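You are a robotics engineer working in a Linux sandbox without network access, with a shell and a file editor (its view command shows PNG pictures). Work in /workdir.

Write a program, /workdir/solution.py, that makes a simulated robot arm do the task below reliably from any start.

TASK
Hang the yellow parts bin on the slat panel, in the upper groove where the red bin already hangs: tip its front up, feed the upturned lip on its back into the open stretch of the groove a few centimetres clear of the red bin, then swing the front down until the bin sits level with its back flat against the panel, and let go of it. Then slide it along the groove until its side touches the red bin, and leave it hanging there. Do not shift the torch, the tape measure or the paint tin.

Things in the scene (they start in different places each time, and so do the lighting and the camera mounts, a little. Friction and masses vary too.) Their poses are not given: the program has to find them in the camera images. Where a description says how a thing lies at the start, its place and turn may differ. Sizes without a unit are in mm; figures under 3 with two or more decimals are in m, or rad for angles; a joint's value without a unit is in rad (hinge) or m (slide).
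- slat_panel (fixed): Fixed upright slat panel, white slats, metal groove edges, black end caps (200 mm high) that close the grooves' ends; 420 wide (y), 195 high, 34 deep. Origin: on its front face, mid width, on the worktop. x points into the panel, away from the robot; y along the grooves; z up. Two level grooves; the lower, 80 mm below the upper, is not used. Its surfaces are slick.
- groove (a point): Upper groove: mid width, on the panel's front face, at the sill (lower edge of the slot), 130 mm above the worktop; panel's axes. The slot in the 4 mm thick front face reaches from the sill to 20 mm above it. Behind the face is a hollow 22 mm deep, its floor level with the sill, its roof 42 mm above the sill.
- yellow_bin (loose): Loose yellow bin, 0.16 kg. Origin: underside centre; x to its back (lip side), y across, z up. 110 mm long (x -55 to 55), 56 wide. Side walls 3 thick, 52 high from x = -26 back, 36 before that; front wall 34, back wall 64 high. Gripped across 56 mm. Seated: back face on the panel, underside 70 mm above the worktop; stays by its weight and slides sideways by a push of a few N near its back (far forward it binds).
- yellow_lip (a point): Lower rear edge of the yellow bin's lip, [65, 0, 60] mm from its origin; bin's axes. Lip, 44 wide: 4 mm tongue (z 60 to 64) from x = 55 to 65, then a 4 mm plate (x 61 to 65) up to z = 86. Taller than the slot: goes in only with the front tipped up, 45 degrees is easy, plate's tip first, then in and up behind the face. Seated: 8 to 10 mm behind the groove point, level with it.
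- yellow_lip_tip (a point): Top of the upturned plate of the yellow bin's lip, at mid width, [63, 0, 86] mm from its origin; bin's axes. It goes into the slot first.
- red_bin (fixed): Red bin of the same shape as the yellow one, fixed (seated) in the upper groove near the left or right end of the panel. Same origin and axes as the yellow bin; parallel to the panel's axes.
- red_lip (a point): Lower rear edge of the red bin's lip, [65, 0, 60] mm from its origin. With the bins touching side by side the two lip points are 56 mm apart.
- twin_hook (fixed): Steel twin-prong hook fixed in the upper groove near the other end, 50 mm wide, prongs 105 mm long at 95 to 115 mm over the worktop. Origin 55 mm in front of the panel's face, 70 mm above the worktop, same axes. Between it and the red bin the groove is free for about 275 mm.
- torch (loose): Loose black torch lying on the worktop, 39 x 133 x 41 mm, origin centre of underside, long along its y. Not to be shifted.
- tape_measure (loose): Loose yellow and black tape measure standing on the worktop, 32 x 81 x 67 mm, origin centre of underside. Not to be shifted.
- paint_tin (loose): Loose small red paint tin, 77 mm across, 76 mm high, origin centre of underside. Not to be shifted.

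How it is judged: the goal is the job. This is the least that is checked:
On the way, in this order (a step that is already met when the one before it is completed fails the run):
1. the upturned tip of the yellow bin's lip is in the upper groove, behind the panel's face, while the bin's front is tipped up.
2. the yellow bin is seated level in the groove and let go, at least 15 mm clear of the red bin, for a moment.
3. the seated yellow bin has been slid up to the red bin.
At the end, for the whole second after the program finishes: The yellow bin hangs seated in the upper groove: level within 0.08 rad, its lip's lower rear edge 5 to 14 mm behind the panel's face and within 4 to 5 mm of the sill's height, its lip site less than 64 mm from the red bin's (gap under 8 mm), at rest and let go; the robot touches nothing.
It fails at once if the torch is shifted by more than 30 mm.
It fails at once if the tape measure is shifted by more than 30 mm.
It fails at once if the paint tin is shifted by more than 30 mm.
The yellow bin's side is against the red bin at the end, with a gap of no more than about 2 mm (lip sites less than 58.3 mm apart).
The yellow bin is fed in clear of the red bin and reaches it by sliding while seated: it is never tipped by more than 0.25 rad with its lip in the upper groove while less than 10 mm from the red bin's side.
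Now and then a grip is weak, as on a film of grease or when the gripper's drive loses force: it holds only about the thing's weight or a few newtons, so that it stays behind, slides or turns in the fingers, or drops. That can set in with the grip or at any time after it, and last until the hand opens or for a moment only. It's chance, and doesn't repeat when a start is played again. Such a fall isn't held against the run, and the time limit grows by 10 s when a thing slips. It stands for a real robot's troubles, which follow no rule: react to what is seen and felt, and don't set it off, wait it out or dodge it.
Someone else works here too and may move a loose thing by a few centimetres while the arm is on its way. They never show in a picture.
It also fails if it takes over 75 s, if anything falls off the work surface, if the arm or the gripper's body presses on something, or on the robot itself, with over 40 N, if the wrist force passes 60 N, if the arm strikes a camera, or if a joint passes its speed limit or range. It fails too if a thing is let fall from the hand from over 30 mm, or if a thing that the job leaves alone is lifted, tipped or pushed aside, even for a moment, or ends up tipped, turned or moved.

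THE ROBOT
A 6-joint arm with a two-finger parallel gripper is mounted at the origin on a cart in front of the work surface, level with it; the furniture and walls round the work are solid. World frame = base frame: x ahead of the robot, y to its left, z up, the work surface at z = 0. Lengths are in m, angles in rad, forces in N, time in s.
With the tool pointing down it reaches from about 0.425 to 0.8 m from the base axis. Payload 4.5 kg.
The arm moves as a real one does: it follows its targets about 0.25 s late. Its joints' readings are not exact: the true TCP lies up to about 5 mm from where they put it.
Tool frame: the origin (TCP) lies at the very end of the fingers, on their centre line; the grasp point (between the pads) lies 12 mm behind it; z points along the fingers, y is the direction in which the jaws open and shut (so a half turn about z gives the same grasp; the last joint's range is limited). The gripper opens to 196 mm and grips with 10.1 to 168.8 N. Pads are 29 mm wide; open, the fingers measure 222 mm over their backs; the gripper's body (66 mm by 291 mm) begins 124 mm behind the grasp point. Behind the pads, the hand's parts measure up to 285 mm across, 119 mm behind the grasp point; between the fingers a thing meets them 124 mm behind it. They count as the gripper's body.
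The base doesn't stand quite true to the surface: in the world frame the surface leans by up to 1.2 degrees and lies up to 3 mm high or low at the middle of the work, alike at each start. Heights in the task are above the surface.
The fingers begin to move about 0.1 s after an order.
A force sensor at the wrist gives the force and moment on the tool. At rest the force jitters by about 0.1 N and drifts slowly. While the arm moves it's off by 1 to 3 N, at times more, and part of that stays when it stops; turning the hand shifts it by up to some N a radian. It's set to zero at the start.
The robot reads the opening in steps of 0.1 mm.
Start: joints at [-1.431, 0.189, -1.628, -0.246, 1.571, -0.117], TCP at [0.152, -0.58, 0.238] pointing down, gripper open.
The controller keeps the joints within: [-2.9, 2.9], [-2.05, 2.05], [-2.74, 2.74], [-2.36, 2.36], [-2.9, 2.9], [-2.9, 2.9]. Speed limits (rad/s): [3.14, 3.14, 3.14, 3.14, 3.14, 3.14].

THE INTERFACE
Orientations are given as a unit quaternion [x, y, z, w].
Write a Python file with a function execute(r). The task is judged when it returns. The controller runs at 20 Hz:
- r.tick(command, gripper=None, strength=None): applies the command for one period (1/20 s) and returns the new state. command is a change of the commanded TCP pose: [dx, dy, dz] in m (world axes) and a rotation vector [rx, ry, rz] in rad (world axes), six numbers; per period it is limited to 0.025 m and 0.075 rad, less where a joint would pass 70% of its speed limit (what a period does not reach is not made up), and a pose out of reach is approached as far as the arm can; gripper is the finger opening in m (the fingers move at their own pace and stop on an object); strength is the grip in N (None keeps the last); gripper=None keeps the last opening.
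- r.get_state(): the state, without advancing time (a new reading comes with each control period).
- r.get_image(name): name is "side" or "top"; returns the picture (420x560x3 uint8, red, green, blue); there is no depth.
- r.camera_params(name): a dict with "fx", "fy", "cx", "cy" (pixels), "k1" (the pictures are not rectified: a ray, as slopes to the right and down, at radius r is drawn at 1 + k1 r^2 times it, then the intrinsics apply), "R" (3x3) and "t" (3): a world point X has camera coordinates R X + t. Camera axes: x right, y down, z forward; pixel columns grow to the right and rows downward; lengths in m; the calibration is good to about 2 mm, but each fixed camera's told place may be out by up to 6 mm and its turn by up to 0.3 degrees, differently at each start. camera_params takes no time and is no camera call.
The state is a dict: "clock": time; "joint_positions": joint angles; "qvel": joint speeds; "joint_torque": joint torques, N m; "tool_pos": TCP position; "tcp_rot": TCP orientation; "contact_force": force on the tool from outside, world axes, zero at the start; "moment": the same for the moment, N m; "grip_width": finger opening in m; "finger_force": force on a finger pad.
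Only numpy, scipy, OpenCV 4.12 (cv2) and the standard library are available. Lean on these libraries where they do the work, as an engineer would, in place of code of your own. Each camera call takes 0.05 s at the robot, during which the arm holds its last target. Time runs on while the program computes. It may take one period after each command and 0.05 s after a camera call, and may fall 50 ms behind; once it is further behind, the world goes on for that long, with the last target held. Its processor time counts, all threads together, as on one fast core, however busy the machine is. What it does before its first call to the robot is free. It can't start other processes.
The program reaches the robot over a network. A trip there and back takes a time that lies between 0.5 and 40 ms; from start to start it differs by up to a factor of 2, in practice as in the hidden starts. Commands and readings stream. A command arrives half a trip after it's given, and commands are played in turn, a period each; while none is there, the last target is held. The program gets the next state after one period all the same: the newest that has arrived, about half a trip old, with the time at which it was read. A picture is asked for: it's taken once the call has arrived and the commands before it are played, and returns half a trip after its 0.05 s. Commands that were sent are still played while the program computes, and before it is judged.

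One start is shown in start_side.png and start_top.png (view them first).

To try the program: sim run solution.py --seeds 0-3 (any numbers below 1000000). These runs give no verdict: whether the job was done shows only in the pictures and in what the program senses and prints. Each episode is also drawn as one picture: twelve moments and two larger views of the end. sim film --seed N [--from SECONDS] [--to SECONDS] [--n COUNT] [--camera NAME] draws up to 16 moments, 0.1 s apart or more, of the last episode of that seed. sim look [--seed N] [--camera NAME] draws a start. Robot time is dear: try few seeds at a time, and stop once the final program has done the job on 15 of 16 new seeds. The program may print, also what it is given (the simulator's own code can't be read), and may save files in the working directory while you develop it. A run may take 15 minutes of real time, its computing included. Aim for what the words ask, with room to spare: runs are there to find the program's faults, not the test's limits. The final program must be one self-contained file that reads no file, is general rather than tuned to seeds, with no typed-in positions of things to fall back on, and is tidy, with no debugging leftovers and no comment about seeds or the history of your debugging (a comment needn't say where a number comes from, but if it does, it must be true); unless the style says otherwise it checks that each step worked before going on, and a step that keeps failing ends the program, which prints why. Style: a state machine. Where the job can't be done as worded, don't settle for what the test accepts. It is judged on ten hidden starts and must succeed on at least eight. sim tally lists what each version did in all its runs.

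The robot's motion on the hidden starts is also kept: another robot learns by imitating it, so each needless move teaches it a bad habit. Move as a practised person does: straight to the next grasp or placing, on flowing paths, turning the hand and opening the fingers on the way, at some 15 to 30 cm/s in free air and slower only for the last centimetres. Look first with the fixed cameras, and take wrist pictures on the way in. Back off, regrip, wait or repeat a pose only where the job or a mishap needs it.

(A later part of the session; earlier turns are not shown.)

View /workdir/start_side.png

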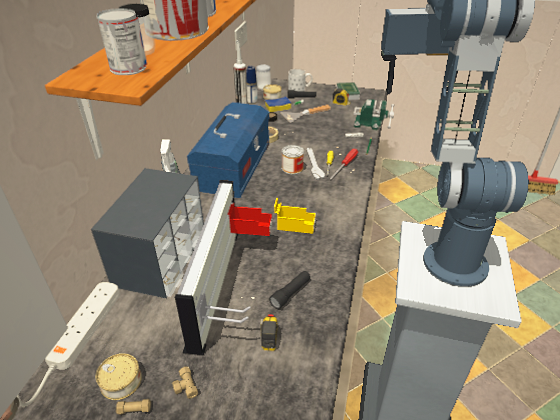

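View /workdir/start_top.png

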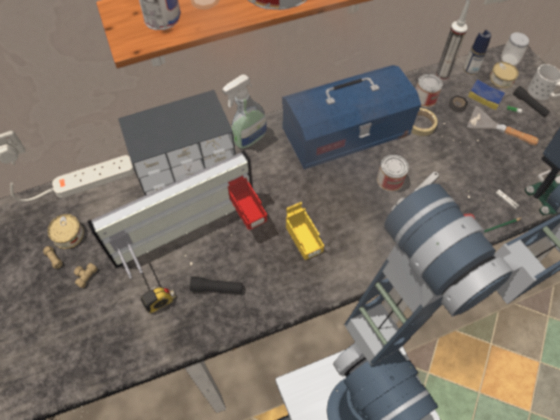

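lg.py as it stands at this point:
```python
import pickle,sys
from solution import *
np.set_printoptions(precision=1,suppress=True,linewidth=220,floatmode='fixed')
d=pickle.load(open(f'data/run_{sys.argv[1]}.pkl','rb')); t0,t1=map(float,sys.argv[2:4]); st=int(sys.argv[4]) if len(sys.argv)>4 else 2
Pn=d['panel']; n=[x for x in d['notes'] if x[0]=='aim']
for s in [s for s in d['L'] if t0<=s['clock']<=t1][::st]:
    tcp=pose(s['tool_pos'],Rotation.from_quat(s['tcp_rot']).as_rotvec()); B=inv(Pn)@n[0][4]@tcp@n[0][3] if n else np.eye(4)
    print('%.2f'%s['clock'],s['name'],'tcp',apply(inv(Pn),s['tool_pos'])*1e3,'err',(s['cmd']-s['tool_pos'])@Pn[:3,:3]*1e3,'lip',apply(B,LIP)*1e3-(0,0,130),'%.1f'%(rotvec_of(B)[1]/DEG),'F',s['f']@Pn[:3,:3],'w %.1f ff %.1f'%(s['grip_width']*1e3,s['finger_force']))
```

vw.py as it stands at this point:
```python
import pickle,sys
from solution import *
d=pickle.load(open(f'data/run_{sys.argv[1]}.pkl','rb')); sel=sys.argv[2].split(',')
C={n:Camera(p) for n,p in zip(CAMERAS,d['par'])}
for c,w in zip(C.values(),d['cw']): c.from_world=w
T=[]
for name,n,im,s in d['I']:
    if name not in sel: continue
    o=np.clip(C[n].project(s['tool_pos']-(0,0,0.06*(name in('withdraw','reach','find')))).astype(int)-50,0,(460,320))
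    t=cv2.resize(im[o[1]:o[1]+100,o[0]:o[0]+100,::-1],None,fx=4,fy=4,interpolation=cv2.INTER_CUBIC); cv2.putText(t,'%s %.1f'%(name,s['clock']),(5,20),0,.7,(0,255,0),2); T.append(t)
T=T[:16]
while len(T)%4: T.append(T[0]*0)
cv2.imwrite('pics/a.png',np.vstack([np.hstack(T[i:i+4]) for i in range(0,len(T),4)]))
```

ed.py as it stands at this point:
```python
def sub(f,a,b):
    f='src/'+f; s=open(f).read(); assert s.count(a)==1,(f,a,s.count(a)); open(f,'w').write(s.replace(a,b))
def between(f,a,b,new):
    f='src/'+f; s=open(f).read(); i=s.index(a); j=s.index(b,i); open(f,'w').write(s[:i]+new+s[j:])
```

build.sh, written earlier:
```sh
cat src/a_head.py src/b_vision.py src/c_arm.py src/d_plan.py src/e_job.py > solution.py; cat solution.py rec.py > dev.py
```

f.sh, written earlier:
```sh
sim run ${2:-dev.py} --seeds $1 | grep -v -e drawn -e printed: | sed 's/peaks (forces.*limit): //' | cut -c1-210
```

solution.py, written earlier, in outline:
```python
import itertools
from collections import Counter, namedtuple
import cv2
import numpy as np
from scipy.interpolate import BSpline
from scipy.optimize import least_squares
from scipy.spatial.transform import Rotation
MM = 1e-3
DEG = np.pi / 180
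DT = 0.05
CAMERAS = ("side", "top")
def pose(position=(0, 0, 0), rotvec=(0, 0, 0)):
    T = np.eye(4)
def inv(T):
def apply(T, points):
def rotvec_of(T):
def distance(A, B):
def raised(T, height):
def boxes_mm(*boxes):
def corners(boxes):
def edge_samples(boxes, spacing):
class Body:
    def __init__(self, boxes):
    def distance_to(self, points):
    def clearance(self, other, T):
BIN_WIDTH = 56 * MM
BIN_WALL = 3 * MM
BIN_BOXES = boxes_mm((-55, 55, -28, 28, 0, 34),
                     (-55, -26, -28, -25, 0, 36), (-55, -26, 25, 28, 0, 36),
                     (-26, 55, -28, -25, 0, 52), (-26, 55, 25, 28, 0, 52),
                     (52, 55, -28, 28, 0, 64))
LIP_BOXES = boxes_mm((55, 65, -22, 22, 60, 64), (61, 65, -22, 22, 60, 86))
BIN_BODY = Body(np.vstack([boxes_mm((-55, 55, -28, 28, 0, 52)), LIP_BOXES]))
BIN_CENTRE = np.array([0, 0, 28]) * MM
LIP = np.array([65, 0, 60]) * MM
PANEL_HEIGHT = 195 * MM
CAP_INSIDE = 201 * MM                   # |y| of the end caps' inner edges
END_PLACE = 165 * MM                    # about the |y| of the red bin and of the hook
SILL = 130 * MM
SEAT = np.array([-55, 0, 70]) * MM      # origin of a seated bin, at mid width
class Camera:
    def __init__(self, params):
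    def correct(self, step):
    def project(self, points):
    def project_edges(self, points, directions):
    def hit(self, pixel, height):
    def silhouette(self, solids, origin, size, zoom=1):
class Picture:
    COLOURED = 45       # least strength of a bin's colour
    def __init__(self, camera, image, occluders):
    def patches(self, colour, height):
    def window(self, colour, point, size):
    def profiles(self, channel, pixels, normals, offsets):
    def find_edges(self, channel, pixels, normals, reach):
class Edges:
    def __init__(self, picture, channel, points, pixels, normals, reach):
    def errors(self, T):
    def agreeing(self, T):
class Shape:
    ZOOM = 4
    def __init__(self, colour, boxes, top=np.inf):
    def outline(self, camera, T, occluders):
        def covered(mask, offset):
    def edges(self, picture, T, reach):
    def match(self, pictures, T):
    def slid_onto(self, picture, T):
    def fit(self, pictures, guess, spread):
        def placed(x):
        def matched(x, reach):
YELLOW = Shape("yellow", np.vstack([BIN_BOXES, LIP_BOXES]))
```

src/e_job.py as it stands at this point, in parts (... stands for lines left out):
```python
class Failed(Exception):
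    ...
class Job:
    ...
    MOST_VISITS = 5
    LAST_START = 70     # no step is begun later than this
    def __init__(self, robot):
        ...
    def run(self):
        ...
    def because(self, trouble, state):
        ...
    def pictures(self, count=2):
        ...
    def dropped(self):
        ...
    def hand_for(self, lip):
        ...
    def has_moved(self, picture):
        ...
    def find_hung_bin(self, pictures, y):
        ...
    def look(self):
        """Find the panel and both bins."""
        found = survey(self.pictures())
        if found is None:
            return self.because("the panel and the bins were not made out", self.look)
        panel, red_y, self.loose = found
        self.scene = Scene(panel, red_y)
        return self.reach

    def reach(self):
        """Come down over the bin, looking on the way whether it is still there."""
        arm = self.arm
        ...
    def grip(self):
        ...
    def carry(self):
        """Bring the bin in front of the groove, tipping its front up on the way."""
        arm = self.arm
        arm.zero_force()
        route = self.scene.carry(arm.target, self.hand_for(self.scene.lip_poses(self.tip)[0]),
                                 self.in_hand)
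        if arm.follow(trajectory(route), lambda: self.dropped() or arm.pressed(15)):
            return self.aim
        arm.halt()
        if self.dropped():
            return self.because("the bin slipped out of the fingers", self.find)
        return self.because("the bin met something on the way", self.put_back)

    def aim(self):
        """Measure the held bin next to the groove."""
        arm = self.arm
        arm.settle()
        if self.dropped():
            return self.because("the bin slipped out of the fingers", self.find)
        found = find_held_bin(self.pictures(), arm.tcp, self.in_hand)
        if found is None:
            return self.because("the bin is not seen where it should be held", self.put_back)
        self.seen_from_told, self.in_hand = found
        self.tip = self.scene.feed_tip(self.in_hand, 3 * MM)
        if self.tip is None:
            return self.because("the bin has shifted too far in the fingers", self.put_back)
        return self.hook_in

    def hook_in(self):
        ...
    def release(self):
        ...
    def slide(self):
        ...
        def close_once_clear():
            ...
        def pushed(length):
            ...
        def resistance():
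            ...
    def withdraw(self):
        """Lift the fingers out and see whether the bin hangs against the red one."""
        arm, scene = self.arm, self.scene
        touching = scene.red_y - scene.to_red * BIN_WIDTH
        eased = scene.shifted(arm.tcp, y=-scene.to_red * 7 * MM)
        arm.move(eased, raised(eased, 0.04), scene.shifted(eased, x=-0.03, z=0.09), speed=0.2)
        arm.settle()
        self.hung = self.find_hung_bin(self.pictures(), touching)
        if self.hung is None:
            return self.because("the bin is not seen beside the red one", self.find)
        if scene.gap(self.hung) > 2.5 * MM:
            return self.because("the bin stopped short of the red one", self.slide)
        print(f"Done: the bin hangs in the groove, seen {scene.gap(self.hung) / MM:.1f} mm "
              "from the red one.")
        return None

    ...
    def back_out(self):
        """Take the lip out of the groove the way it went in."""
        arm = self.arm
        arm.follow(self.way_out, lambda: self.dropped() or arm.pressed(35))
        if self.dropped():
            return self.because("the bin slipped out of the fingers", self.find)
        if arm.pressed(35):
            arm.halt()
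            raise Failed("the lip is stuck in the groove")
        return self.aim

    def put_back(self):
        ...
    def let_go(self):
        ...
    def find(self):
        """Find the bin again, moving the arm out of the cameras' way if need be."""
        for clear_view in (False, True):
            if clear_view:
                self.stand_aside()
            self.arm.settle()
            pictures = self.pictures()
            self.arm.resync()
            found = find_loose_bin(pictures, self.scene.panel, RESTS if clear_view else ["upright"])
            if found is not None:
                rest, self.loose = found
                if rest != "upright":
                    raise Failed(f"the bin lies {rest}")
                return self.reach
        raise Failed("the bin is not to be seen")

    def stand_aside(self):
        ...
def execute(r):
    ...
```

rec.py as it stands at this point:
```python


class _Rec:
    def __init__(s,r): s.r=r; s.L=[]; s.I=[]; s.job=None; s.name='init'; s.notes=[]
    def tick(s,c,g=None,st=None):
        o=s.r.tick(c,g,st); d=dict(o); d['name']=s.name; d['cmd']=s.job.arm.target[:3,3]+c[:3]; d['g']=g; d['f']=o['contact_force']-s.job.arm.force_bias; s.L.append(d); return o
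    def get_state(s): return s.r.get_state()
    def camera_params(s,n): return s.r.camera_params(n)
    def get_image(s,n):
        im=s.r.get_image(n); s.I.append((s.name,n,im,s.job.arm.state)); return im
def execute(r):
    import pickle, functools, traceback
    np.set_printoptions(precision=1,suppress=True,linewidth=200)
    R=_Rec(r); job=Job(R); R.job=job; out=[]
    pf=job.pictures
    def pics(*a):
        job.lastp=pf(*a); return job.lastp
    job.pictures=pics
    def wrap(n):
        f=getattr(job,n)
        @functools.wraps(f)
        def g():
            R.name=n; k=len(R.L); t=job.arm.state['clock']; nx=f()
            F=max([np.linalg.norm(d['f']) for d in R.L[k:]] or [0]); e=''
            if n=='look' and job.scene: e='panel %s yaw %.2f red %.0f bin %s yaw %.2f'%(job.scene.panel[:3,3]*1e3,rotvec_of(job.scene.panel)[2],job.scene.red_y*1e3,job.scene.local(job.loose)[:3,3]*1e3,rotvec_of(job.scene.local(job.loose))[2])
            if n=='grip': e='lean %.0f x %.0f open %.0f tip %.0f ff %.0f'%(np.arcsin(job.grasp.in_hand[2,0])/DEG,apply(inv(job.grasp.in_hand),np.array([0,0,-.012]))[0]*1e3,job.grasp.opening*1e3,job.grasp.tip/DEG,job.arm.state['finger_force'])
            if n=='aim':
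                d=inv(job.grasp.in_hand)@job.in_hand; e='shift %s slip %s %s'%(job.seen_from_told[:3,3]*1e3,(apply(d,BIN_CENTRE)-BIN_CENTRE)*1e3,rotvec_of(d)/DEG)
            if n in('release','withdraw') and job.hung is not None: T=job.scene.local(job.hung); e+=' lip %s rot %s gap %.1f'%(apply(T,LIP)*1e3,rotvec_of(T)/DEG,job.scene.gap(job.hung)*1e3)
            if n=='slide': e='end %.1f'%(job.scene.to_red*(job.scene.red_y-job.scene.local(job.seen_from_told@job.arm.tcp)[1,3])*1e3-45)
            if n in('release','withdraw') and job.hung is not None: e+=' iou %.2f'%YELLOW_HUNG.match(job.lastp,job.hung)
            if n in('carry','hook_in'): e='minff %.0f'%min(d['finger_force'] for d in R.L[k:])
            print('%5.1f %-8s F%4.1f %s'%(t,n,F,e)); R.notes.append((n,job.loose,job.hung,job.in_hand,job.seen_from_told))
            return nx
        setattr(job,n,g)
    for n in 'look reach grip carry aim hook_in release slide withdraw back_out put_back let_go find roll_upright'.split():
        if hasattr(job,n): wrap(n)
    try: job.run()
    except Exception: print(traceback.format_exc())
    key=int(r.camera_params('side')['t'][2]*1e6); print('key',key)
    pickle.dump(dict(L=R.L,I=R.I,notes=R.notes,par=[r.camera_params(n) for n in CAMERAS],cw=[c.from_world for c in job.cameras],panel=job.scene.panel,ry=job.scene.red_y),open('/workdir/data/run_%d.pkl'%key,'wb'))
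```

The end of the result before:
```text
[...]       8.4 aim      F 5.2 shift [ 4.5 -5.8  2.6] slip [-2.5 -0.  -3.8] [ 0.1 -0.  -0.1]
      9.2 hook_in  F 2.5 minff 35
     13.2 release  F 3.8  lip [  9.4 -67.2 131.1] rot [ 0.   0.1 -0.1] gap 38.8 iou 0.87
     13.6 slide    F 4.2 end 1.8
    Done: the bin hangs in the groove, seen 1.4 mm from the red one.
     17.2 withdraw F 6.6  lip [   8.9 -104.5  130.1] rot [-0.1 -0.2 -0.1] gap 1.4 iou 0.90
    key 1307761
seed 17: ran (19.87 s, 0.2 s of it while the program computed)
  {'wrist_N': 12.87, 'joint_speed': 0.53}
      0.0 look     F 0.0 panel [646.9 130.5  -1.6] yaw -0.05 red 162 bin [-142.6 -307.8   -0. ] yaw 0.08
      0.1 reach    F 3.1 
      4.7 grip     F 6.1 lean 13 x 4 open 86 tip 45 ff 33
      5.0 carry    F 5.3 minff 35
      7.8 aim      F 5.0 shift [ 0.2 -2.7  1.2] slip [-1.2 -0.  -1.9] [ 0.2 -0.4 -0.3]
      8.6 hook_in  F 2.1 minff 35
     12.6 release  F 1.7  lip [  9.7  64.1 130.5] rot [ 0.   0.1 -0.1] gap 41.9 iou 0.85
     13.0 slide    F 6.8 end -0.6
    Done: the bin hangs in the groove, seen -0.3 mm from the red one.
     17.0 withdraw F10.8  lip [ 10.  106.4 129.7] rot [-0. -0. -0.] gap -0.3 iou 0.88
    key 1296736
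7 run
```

```bash
cd /workdir; python3 lg.py 1308117 5.8 7.9 1 | cut -c1-60,95-; python3 vw.py 1308117 find,reach; python3 lg.py 1277347 12.2 13.1 1; python3 lg.py 1287957 16.4 17.6 1
```

View /workdir/pics/a.png

```text
5.82 reach tcp [-193.3 -285.9   25.3] err [-0.3  0.5 -4.3] l-0.5  0.6 -1.6] w 86.1 ff 0.0
5.87 reach tcp [-193.3 -285.9   24.2] err [-0.2  0.5 -3.2] l-1.0  0.3 -1.3] w 86.1 ff 0.0
5.92 grip tcp [-193.4 -285.9   23.4] err [-0.2  0.4 -2.4] li1.1  0.0 -1.0] w 86.1 ff 0.0
5.97 grip tcp [-193.4 -285.8   22.8] err [-0.2  0.4 -1.8] li0.8 -0.2 -1.2] w 86.1 ff 0.0
6.02 grip tcp [-193.4 -285.8   22.5] err [-0.2  0.4 -1.4] li0.8 -0.1 -1.0] w 84.4 ff 0.0
6.07 grip tcp [-193.4 -285.8   22.2] err [-0.1  0.4 -1.2] li0.4  1.7 -1.0] w 77.0 ff 0.0
6.12 grip tcp [-193.4 -285.8   22.1] err [-0.2  0.4 -1.0] li0.5  1.0 -0.6] w 67.2 ff 0.2
6.17 grip tcp [-193.4 -285.8   21.9] err [-0.1  0.4 -0.9] li0.5  0.8 -0.7] w 56.6 ff 0.1
6.22 grip tcp [-193.4 -285.9   21.9] err [-0.2  0.5 -0.9] li2.0  0.5  1.6] w 55.8 ff 35.0
6.27 carry tcp [-193.3 -285.9   21.9] err [-0.2  0.5  0.8] l-1.1 -0.1  2.3] w 55.8 ff 35.0
6.32 carry tcp [-193.3 -285.9   21.9] err [-0.2  0.5  3.8] l-0.8 -0.0  2.2] w 55.8 ff 35.0
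6.37 carry tcp [-193.3 -285.9   21.9] err [-0.2  0.5  8.3] l 1.5 -0.5 -0.6] w 55.9 ff 26.3
6.42 carry tcp [-193.8 -285.6   22.0] err [ 0.2  0.2 14.1] l 0.4 -1.2 -2.6] w 55.9 ff 8.6
6.47 carry tcp [-194.4 -285.3   22.8] err [ 0.8 -0.1 20.8] l-0.3 -0.4 -2.9] w 55.9 ff 7.4
6.52 carry tcp [-194.5 -285.2   24.9] err [ 1.0 -0.2 27.5] l 0.2 -1.0 -2.9] w 55.9 ff 7.2
6.57 carry tcp [-194.5 -285.3   28.2] err [ 0.9 -0.1 34.4] l 0.4 -0.4 -3.3] w 55.9 ff 7.2
6.62 carry tcp [-194.4 -285.4   32.6] err [ 0.8  0.0 40.1] l 0.9  1.5 -2.9] w 55.9 ff 7.2
6.67 carry tcp [-194.2 -285.6   38.2] err [ 0.6  0.2 44.3] l 0.4 -0.5 -2.8] w 55.9 ff 7.2
6.72 carry tcp [-193.9 -285.9   44.8] err [ 0.3  0.4 47.3] l0.9 -1.0 -3.1] w 55.9 ff 7.2
6.77 carry tcp [-193.4 -286.1   52.2] err [-0.1  0.7 49.2] l0.6  1.1 -1.9] w 51.9 ff 0.0
6.82 carry tcp [-192.9 -286.5   60.3] err [-0.6  1.0 50.3] l0.8 -0.9 -1.7] w 29.7 ff 0.0
6.87 carry tcp [-192.4 -286.8   68.7] err [-1.0  1.2 31.8] l0.9 -1.5 -1.4] w 11.1 ff 0.0
6.92 carry tcp [-192.0 -287.0   77.2] err [-1.3  1.2 13.4] l0.4 -0.1  0.4] w 3.9 ff 0.0
6.97 carry tcp [-191.6 -287.2   84.7] err [-1.6  1.2 -3.7] l0.8 -1.1  2.3] w 1.4 ff 0.0
7.02 carry tcp [-191.5 -287.2   89.2] err [ -1.6   1.0 -17.6 [ 1.5 -0.2  2.1] w 0.5 ff 0.0
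7.07 find tcp [-191.6 -287.2   90.1] err [ -1.4   1.0 -18.5][ 1.5 -1.2 -0.6] w 0.5 ff 0.0
7.12 find tcp [-191.7 -287.3   88.2] err [ -1.4   1.1 -16.6][0.7 0.4 0.3] w 0.5 ff 0.0
7.17 find tcp [-192.0 -287.3   84.6] err [ -1.1   1.0 -13.1][ 0.7 -0.2 -0.5] w 0.5 ff 0.0
7.22 find tcp [-192.5 -287.0   81.1] err [-0.6  0.8 -9.5] li.4 -0.1 -2.2] w 0.5 ff 0.0
7.27 find tcp [-192.8 -286.8   78.3] err [-0.2  0.6 -6.7] li.2 -1.0 -3.3] w 0.5 ff 0.0
7.32 find tcp [-193.1 -286.8   76.3] err [-0.0  0.5 -4.7] li.7 -0.8 -2.8] w 0.5 ff 0.0
7.37 find tcp [-193.1 -286.7   75.0] err [ 0.1  0.5 -3.4] li.3 -0.9 -2.2] w 0.5 ff 0.0
7.42 find tcp [-193.1 -286.7   74.1] err [ 0.0  0.4 -2.5] li.4 -0.5 -1.7] w 0.5 ff 0.0
7.47 find tcp [-193.1 -286.7   73.5] err [-0.0  0.4 -1.9] li.2 -0.1 -1.0] w 0.5 ff 0.0
7.52 find tcp [-193.0 -286.7   73.1] err [-0.0  0.5 -1.5] li.4 -0.5 -0.9] w 0.5 ff 0.0
7.57 find tcp [-193.0 -286.7   72.8] err [-0.0  0.5 -1.2] li.2 -0.2 -1.0] w 0.5 ff 0.0
7.62 find tcp [-193.0 -286.7   72.6] err [-0.1  0.5 -1.1] li.2 -0.5 -1.0] w 0.5 ff 0.0
7.67 find tcp [-193.0 -286.7   72.5] err [-0.1  0.5 -0.9] li.2 -0.4 -1.1] w 0.5 ff 0.0
7.72 find tcp [-193.0 -286.7   72.4] err [-0.1  0.5 -0.8] li.1 -0.1 -1.0] w 0.5 ff 0.0
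7.77 find tcp [-193.0 -286.7   72.3] err [-0.0  0.5 -0.7] li.2 -0.1 -0.9] w 0.5 ff 0.0
12.20 hook_in tcp [-50.5 -64.0  98.1] err [ 1.3  0.3 -5.3] lip [  9.2 -64.4   1.8] 4.9 F [-3.7  0.5  0.7] w 55.8 ff 35.0
12.25 hook_in tcp [-50.0 -64.0  96.8] err [ 1.2  0.3 -4.6] lip [  9.2 -64.4   1.4] 3.9 F [-4.2  0.0  0.2] w 55.8 ff 35.0
12.30 hook_in tcp [-49.6 -64.0  95.8] err [ 0.9  0.3 -3.8] lip [  9.2 -64.4   1.1] 3.1 F [-3.9 -0.2  0.9] w 55.8 ff 35.0
12.35 hook_in tcp [-49.3 -64.0  94.8] err [ 0.6  0.4 -3.2] lip [  9.1 -64.5   0.9] 2.4 F [-3.6  0.5 -0.3] w 55.8 ff 35.0
12.40 hook_in tcp [-49.0 -64.1  94.1] err [ 0.3  0.4 -2.4] lip [  9.1 -64.5   0.7] 1.8 F [-3.1  0.2  0.5] w 55.8 ff 35.0
12.45 hook_in tcp [-48.7 -64.1  93.5] err [-0.0  0.4 -1.8] lip [  9.1 -64.6   0.6] 1.3 F [-3.2  0.3  0.2] w 55.8 ff 35.0
12.50 hook_in tcp [-48.5 -64.1  93.2] err [-0.3  0.5 -1.5] lip [  9.1 -64.6   0.6] 0.9 F [-2.1  0.2  0.5] w 55.8 ff 35.0
12.55 hook_in tcp [-48.3 -64.2  92.9] err [-0.4  0.5 -1.2] lip [  9.1 -64.6   0.6] 0.6 F [-2.3  0.1  0.5] w 55.8 ff 35.0
12.72 release tcp [-48.3 -64.1  92.4] err [-0.5  0.4 -0.7] lip [  8.8 -64.5   0.6] 0.1 F [-6.6 -1.4  5.1] w 55.8 ff 35.0
12.78 release tcp [-48.3 -64.1  92.3] err [-0.5  0.4 -0.6] lip [  8.8 -64.5   0.6] 0.1 F [-7.2 -1.8  5.9] w 55.8 ff 35.0
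12.82 release tcp [-48.3 -64.0  92.3] err [-0.5  0.3 -0.6] lip [  8.8 -64.4   0.5] 0.0 F [-1.3 -0.1  1.3] w 58.3 ff 0.0
12.88 release tcp [-48.3 -63.9  92.1] err [-0.5  0.2 -0.4] lip [  8.7 -64.4   0.4] 0.0 F [-1.5 -0.2  1.5] w 66.3 ff 0.0
12.93 release tcp [-48.3 -63.9  92.0] err [-0.4  0.2 -0.3] lip [  8.7 -64.3   0.3] 0.0 F [-1.7 -0.2  1.6] w 71.3 ff 0.0
12.97 slide tcp [-48.4 -63.8  91.9] err [-0.3  0.1  0.5] lip [  8.6 -64.3   0.2] 0.0 F [-1.7  0.1  1.6] w 73.1 ff 0.0
13.03 slide tcp [-48.5 -63.8  91.8] err [-0.0  0.1  2.0] lip [  8.5 -64.2   0.1] 0.0 F [-1.7 -0.2  1.5] w 73.7 ff 0.0
13.07 slide tcp [-48.5 -63.8  91.8] err [0.3 0.0 4.3] lip [  8.5 -64.2   0.1] 0.0 F [-1.5  0.0  1.8] w 73.8 ff 0.0
16.41 slide tcp [-30.4 117.8 101.7] err [-0.2  3.7  0.0] lip [ 29.0 116.8  10.9] 0.4 F [ 0.4 -0.5  0.9] w 2.0 ff 0.7
16.46 slide tcp [-30.4 118.5 101.6] err [-0.2  3.4  0.0] lip [ 29.0 117.5  10.9] 0.4 F [-0.1 -0.8  0.8] w 2.0 ff 0.6
16.51 slide tcp [-30.4 119.2 101.6] err [-0.1  3.0  0.1] lip [ 29.0 118.3  10.8] 0.4 F [ 0.2 -1.3  0.7] w 2.0 ff 0.6
16.56 slide tcp [-30.5 119.9 101.6] err [-0.1  2.7  0.1] lip [ 28.9 118.9  10.8] 0.4 F [ 0.5 -1.2  0.4] w 2.0 ff 0.6
16.61 slide tcp [-30.5 120.5 101.6] err [-0.1  2.1  0.1] lip [ 28.9 119.5  10.8] 0.4 F [ 0.2  0.2 -0.0] w 2.0 ff 0.6
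16.66 slide tcp [-30.5 121.0 101.6] err [-0.1  1.9  0.1] lip [ 28.9 120.0  10.8] 0.4 F [ 0.1  0.3 -0.1] w 2.0 ff 0.6
16.71 slide tcp [-30.5 121.5 101.6] err [-0.1  1.8  0.1] lip [ 28.9 120.5  10.8] 0.4 F [-0.1  0.4  0.2] w 2.0 ff 0.5
16.76 slide tcp [-30.5 121.8 101.6] err [-0.1  1.8  0.1] lip [ 28.9 120.9  10.8] 0.4 F [-0.1  0.3 -0.3] w 2.0 ff 0.5
16.81 slide tcp [-30.5 122.2 101.6] err [-0.1  1.8  0.1] lip [ 28.9 121.2  10.8] 0.4 F [-0.1  0.2 -0.5] w 2.0 ff 0.5
16.86 slide tcp [-30.5 122.5 101.6] err [-0.1  1.8  0.1] lip [ 28.9 121.5  10.8] 0.4 F [0.3 0.5 0.0] w 2.0 ff 0.5
16.91 slide tcp [-30.5 122.9 101.6] err [-0.1  1.9  0.1] lip [ 28.9 121.9  10.8] 0.4 F [ 0.5  0.7 -0.3] w 2.0 ff 0.5
16.96 slide tcp [-30.5 123.2 101.6] err [-0.0  1.9  0.1] lip [ 28.9 122.2  10.8] 0.4 F [ 0.5  0.4 -0.6] w 2.0 ff 0.5
17.01 slide tcp [-30.5 123.5 101.5] err [-0.0  1.9  0.1] lip [ 28.9 122.6  10.8] 0.4 F [ 0.5  0.3 -0.7] w 2.0 ff 0.5
17.06 slide tcp [-30.5 123.9 101.6] err [-0.0  1.9  0.1] lip [ 28.9 122.9  10.8] 0.4 F [ 0.4 -0.0 -0.7] w 2.0 ff 0.5
17.11 slide tcp [-30.5 124.2 101.5] err [-0.0  1.9  0.1] lip [ 28.9 123.3  10.8] 0.4 F [ 0.1  0.5 -0.8] w 2.0 ff 0.4
17.16 slide tcp [-30.5 124.4 101.5] err [-0.1  2.0  0.1] lip [ 28.9 123.4  10.7] 0.4 F [-1.0 -2.3  0.7] w 2.0 ff 1.4
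17.21 slide tcp [-30.4 124.5 101.5] err [-0.1  2.3  0.2] lip [ 29.0 123.5  10.7] 0.4 F [-4.0 -5.0  3.1] w 2.0 ff 3.0
17.26 withdraw tcp [-30.4 124.5 101.5] err [-0.1  1.6  0.2] lip [ 29.0 123.6  10.7] 0.4 F [-7.0 -7.5  5.5] w 1.9 ff 4.4
17.31 withdraw tcp [-30.4 124.5 101.4] err [-0.1 -0.3  0.6] lip [ 29.0 123.6  10.7] 0.4 F [-9.4 -9.9  7.6] w 1.9 ff 5.6
17.36 withdraw tcp [-30.4 124.5 101.4] err [-0.1 -2.8  2.2] lip [ 29.0 123.6  10.7] 0.4 F [-10.1 -10.3   8.1] w 1.9 ff 5.9
17.41 withdraw tcp [-30.4 124.5 101.4] err [-0.1 -5.0  5.5] lip [ 29.0 123.6  10.7] 0.4 F [-7.8 -9.0  6.8] w 1.9 ff 5.3
17.46 withdraw tcp [-30.4 124.4 101.5] err [-0.1 -6.3 10.5] lip [ 29.0 123.6  10.7] 0.4 F [-5.7 -4.9  3.0] w 1.9 ff 3.1
17.51 withdraw tcp [-30.6 124.3 101.8] err [ 0.2 -6.8 16.4] lip [ 28.8 123.3  11.0] 0.5 F [-0.2  1.5 -2.0] w 2.0 ff 0.0
17.56 withdraw tcp [-30.9 123.6 103.1] err [ 0.2 -6.3 22.5] lip [ 28.6 122.7  12.2] 0.5 F [-0.1  1.7 -1.9] w 2.0 ff 0.0
```

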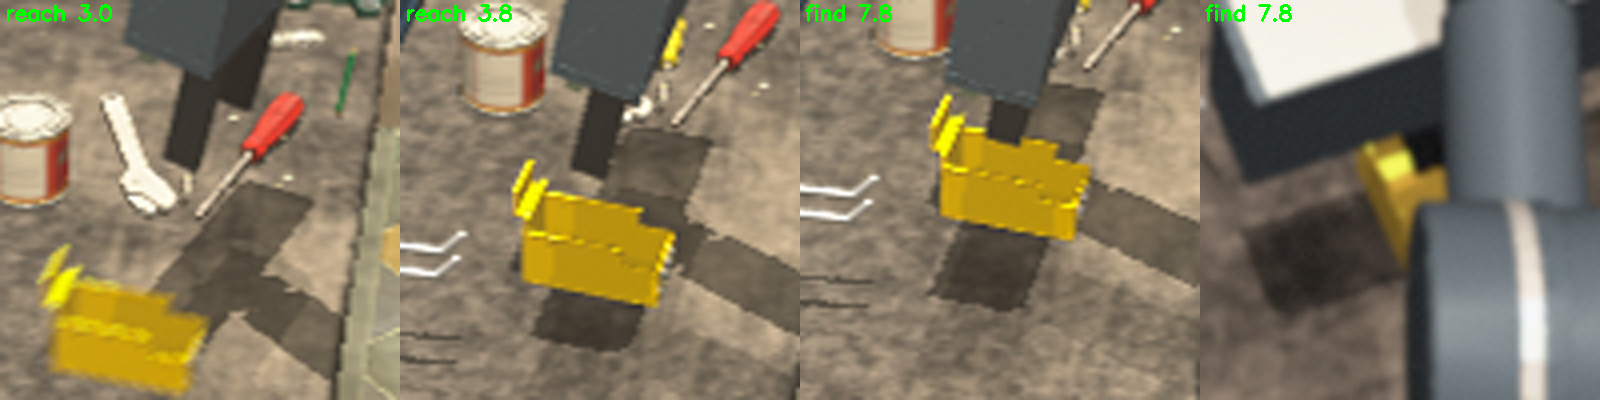

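```bash
cd /workdir; python3 - <<'E'
from ed import *
sub('e_job.py','''        arm.halt()
        if self.dropped():
            return self.because("the bin slipped out of the fingers", self.find)
        return self.because("the bin met''','''        if self.dropped():
            return self.because("the bin slipped out of the fingers", self.find)
        arm.halt()
        return self.because("the bin met''')
sub('e_job.py','''        arm.move(eased, raised(eased, 0.04)''','''        arm.step(arm.tcp)
        arm.move(eased, raised(eased, 0.04)''')
sub('e_job.py','''                return self.reach
        raise Failed("the bin is not to be seen")''','''                return self.reach
            self.hung = self.find_hung_bin(pictures, self.scene.feed_y)
            if self.hung is not None:
                return self.slide
        raise Failed("the bin is not to be seen")''')
s=open('rec.py').read()
s=s.replace("        o=s.r.tick(c,g,st);","        g=s.inject(g)\n        o=s.r.tick(c,g,st);").replace("    def get_state(s)","    def inject(s,g): return g\n    def get_state(s)")
open('rec.py','w').write(s)
E
cat > inj.py <<'E'

_PLAN={1293064:('carry',22),1318413:('carry',32),1299105:('carry',42),1307730:('hook_in',15),1299102:('carry',30),1287957:('hook_in',50),1296736:('carry',48),1291607:('hook_in',65),1290924:('carry',20)}
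def _inj(s,g):
    name,k=_PLAN[int(s.r.camera_params('side')['t'][2]*1e6)]
    if s.name==name or getattr(s,'n',0)>=k: s.n=getattr(s,'n',0)+1
    return 0.06 if k<=getattr(s,'n',0)<k+5 else g
_Rec.inject=_inj
E
sh build.sh; cat dev.py inj.py > dev_inj.py; sh f.sh 0-2 dev_inj.py; sh f.sh 4-5 dev_inj.py; sh f.sh 11 dev_inj.py
```

```text
seed 0: ran (25.41 s, 0.46 s of it while the program computed)
  {'wrist_N': 7.08, 'joint_speed': 0.58}
      0.0 look     F 0.0 panel [643.5 140.9  -3.1] yaw -0.18 red -159 bin [ -92.  -270.9   -0. ] yaw 0.34
      0.1 reach    F 5.6 
      5.1 grip     F 3.0 lean 13 x 4 open 86 tip 45 ff 35
    7.0 s: the bin slipped out of the fingers; next: find
      5.4 carry    F 5.1 minff 0
      7.0 find     F 3.8 
      7.8 reach    F 2.8 
     10.8 grip     F 2.5 lean 13 x 4 open 86 tip 45 ff 35
     11.2 carry    F 5.7 minff 35
     13.4 aim      F 1.4 shift [ 3.1 -1.1  0.1] slip [-3.9 -0.  -1.2] [ 0.  -0.4 -0. ]
     14.2 hook_in  F 6.2 minff 35
     18.2 release  F 2.7  lip [  8.8 -64.1 131.3] rot [ 0.   0.1 -0.1] gap 39.3 iou 0.86
     18.6 slide    F 4.1 end 1.2
    Done: the bin hangs in the groove, seen 1.1 mm from the red one.
     22.4 withdraw F 6.0  lip [   8.5 -102.3  130.2] rot [-0.  -0.2 -0.1] gap 1.1 iou 0.88
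    key 1293064
seed 1: ran (9.67 s, 0.57 s of it while the program computed)
  {'wrist_N': 3.56, 'joint_speed': 0.56}
      0.0 look     F 0.0 panel [626.7 218.9  -3.3] yaw 0.16 red -170 bin [-178.  -299.9    0. ] yaw -0.20
      0.1 reach    F 4.2 
      4.9 grip     F 6.6 lean 13 x 4 open 86 tip 45 ff 33
    7.3 s: the bin slipped out of the fingers; next: find
      5.2 carry    F 7.1 minff 0
      7.3 find     F 5.1 
    Stopped: the bin stands where no grasp has both room and reach.
    key 1318413
seed 2: ran (10.87 s, 0.42 s of it while the program computed)
  {'wrist_N': 2.82, 'joint_speed': 0.39}; upsets: ['yellow_bin was moved 19 mm at 3.6 s']
      0.0 look     F 0.0 panel [628.1 223.1  -2.1] yaw -0.14 red -161 bin [ -66.3 -306.     0. ] yaw 0.74
    3.9 s: the bin has been moved; next: reach
      0.1 reach    F 3.3 
      3.9 reach    F 3.7 
      5.8 grip     F 2.5 lean 13 x 4 open 86 tip 45 ff 33
    8.6 s: the bin slipped out of the fingers; next: find
      6.1 carry    F 4.9 minff 0
      8.6 find     F 4.5 
    Stopped: the bin stands where no grasp has both room and reach.
    key 1299105
3 run
seed 4: ran (27.65 s, 0.5 s of it while the program computed)
  {'wrist_N': 7.26, 'joint_speed': 0.57}
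      0.0 look     F 0.0 panel [652.7 158.1  -5.8] yaw -0.15 red -164 bin [-139.5 -337.4    0. ] yaw 0.45
      0.1 reach    F 4.0 
      5.1 grip     F 2.8 lean 13 x 4 open 86 tip 45 ff 35
      5.5 carry    F 5.2 minff 35
      8.1 aim      F 4.5 shift [ 1.5 -3.3 -1.8] slip [-0.8  0.   2. ] [ 0.2 -0.8 -0.2]
    10.1 s: the bin slipped out of the fingers; next: find
      8.9 hook_in  F 1.9 minff 0
     10.1 find     F 2.0 
     10.8 reach    F 2.7 
     13.5 grip     F 2.7 lean 13 x 4 open 86 tip 45 ff 35
     13.9 carry    F 5.1 minff 35
     15.7 aim      F 4.2 shift [ 1.5 -3.5 -2. ] slip [-4.2 -0.   1.4] [ 0.1 -0.4 -0.1]
     16.6 hook_in  F 6.0 minff 35
     20.6 release  F 4.9  lip [  9.3 -68.2 131.2] rot [ 0.   0.1 -0.1] gap 39.6 iou 0.84
     21.0 slide    F 5.0 end 1.7
    Done: the bin hangs in the groove, seen 1.1 mm from the red one.
     24.7 withdraw F 6.7  lip [   9.  -106.8  129.9] rot [-0.1 -0.2 -0. ] gap 1.1 iou 0.88
    key 1307730
seed 5: ran (16.26 s, 0.77 s of it while the program computed)
  {'wrist_N': 4.04, 'joint_speed': 0.56}
      0.0 look     F 0.0 panel [583.2 215.5  -4.2] yaw -0.08 red 164 bin [ -79.2 -337.3    0. ] yaw -0.20
      0.1 reach    F 4.6 
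      4.5 grip     F 3.6 lean 13 x 4 open 86 tip 45 ff 34
    6.8 s: the bin slipped out of the fingers; next: find
      4.8 carry    F 7.7 minff 0
      6.8 find     F 5.0 
      7.6 reach    F 3.2 
    11.0 s: the fingers did not close across the bin; next: let_go
     10.7 grip     F 3.5 lean 13 x 4 open 86 tip 45 ff 35
     11.0 let_go   F 4.8 
    Stopped: the bin lies on its right side.
    key 1299102
2 run
seed 11: stopped at 12.19 s: the force at the wrist passed 60 N (12.19 s, 0.23 s of it while the program computed)
  {'wrist_N': 61.29, 'joint_speed': 0.45}
      0.0 look     F 0.0 panel [620.8 164.7  -2. ] yaw -0.17 red 170 bin [ -60.7 -303.2    0. ] yaw 0.46
      0.1 reach    F 4.1 
      5.1 grip     F 3.3 lean 13 x 4 open 86 tip 45 ff 35
      5.4 carry    F 5.3 minff 35
      8.4 aim      F 5.3 shift [ 4.8 -1.7  0.6] slip [-4.2  0.   0.2] [ 0.1 -0.6 -0. ]
    12.1 s: the lip jammed; next: back_out
      9.2 hook_in  F33.9 minff 0
1 run
```

```bash
cd /workdir; cat > t9.py <<'E'
import pickle,sys
from solution import *
np.set_printoptions(precision=2,suppress=True,linewidth=220)
T=[]
for k in sys.argv[1:]:
    d=pickle.load(open(f'data/run_{k}.pkl','rb'))
    for n,l,*_ in d['notes']:
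        if n=='find': L=inv(d['panel'])@l; print(k,d['ry'],L[:3,3]*1e3,rotvec_of(L),l[:3,3])
    for name,n,im,s in d['I']:
        if name=='find': T.append(cv2.resize(im[130:350,130:380,::-1],None,fx=2,fy=2,interpolation=cv2.INTER_CUBIC))
while len(T)%4: T.append(T[0]*0)
cv2.imwrite('pics/a.png',np.vstack([np.hstack(T[i:i+4]) for i in range(0,len(T),4)]))
E
python3 t9.py 1293064 1318413 1299105 1307730 1299102; sim film --seed 11 --from 11.3 --to 12.2 --n 6
```

View /workdir/pics/a.png

```text
1293064 -0.15944437456816662 [-151.18 -228.12    0.57] [ 0.    0.   -0.14] [ 0.45 -0.06 -0.  ]
1318413 -0.1700912061733367 [-289.04 -178.49    0.08] [-0.    0.    2.61] [ 0.37 -0.   -0.  ]
1299105 -0.16135382290809186 [-152.58  -30.59    2.54] [ 0.   -0.   -2.42] [ 0.47  0.21 -0.  ]
1307730 -0.16386423452412555 [-168.74  -79.85    0.99] [-0.02  0.01 -0.14] [ 0.47  0.1  -0.  ]
1299102 0.16406446376726358 [ -67.74 -274.91    0.66] [-0.    0.    0.24] [ 0.49 -0.05 -0.  ]
picture: /workdir/pics/part_1_11.png
```

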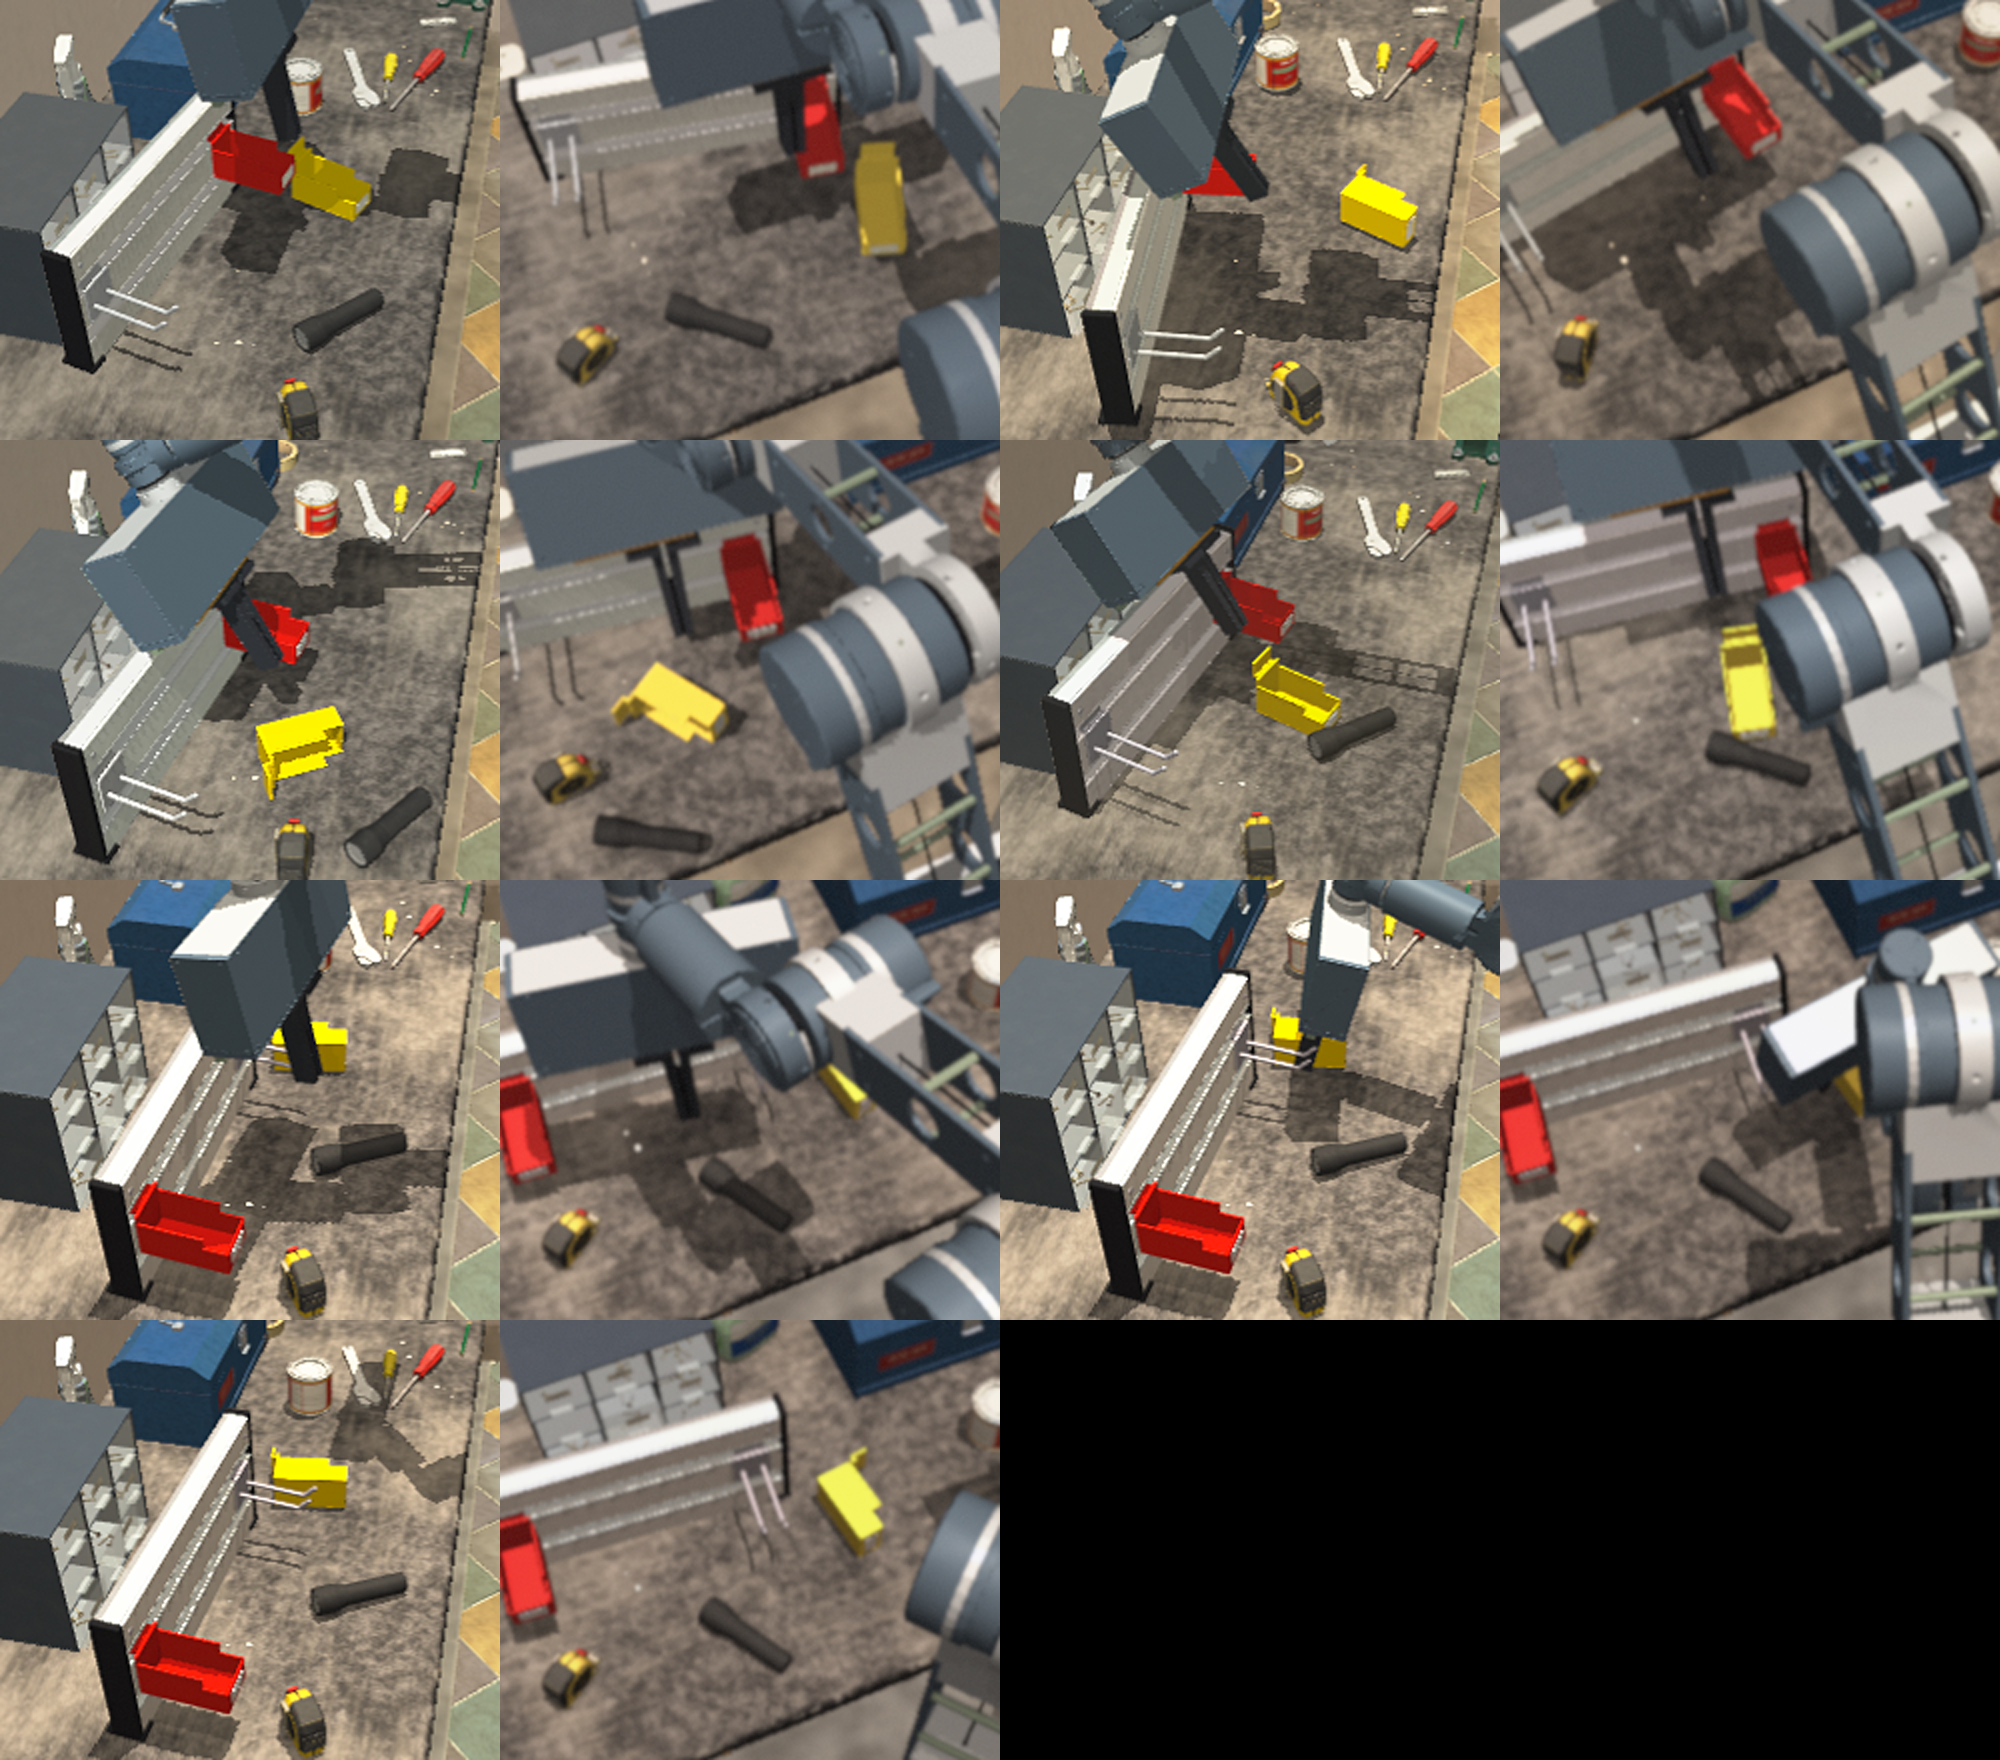

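View /workdir/pics/part_1_11.png

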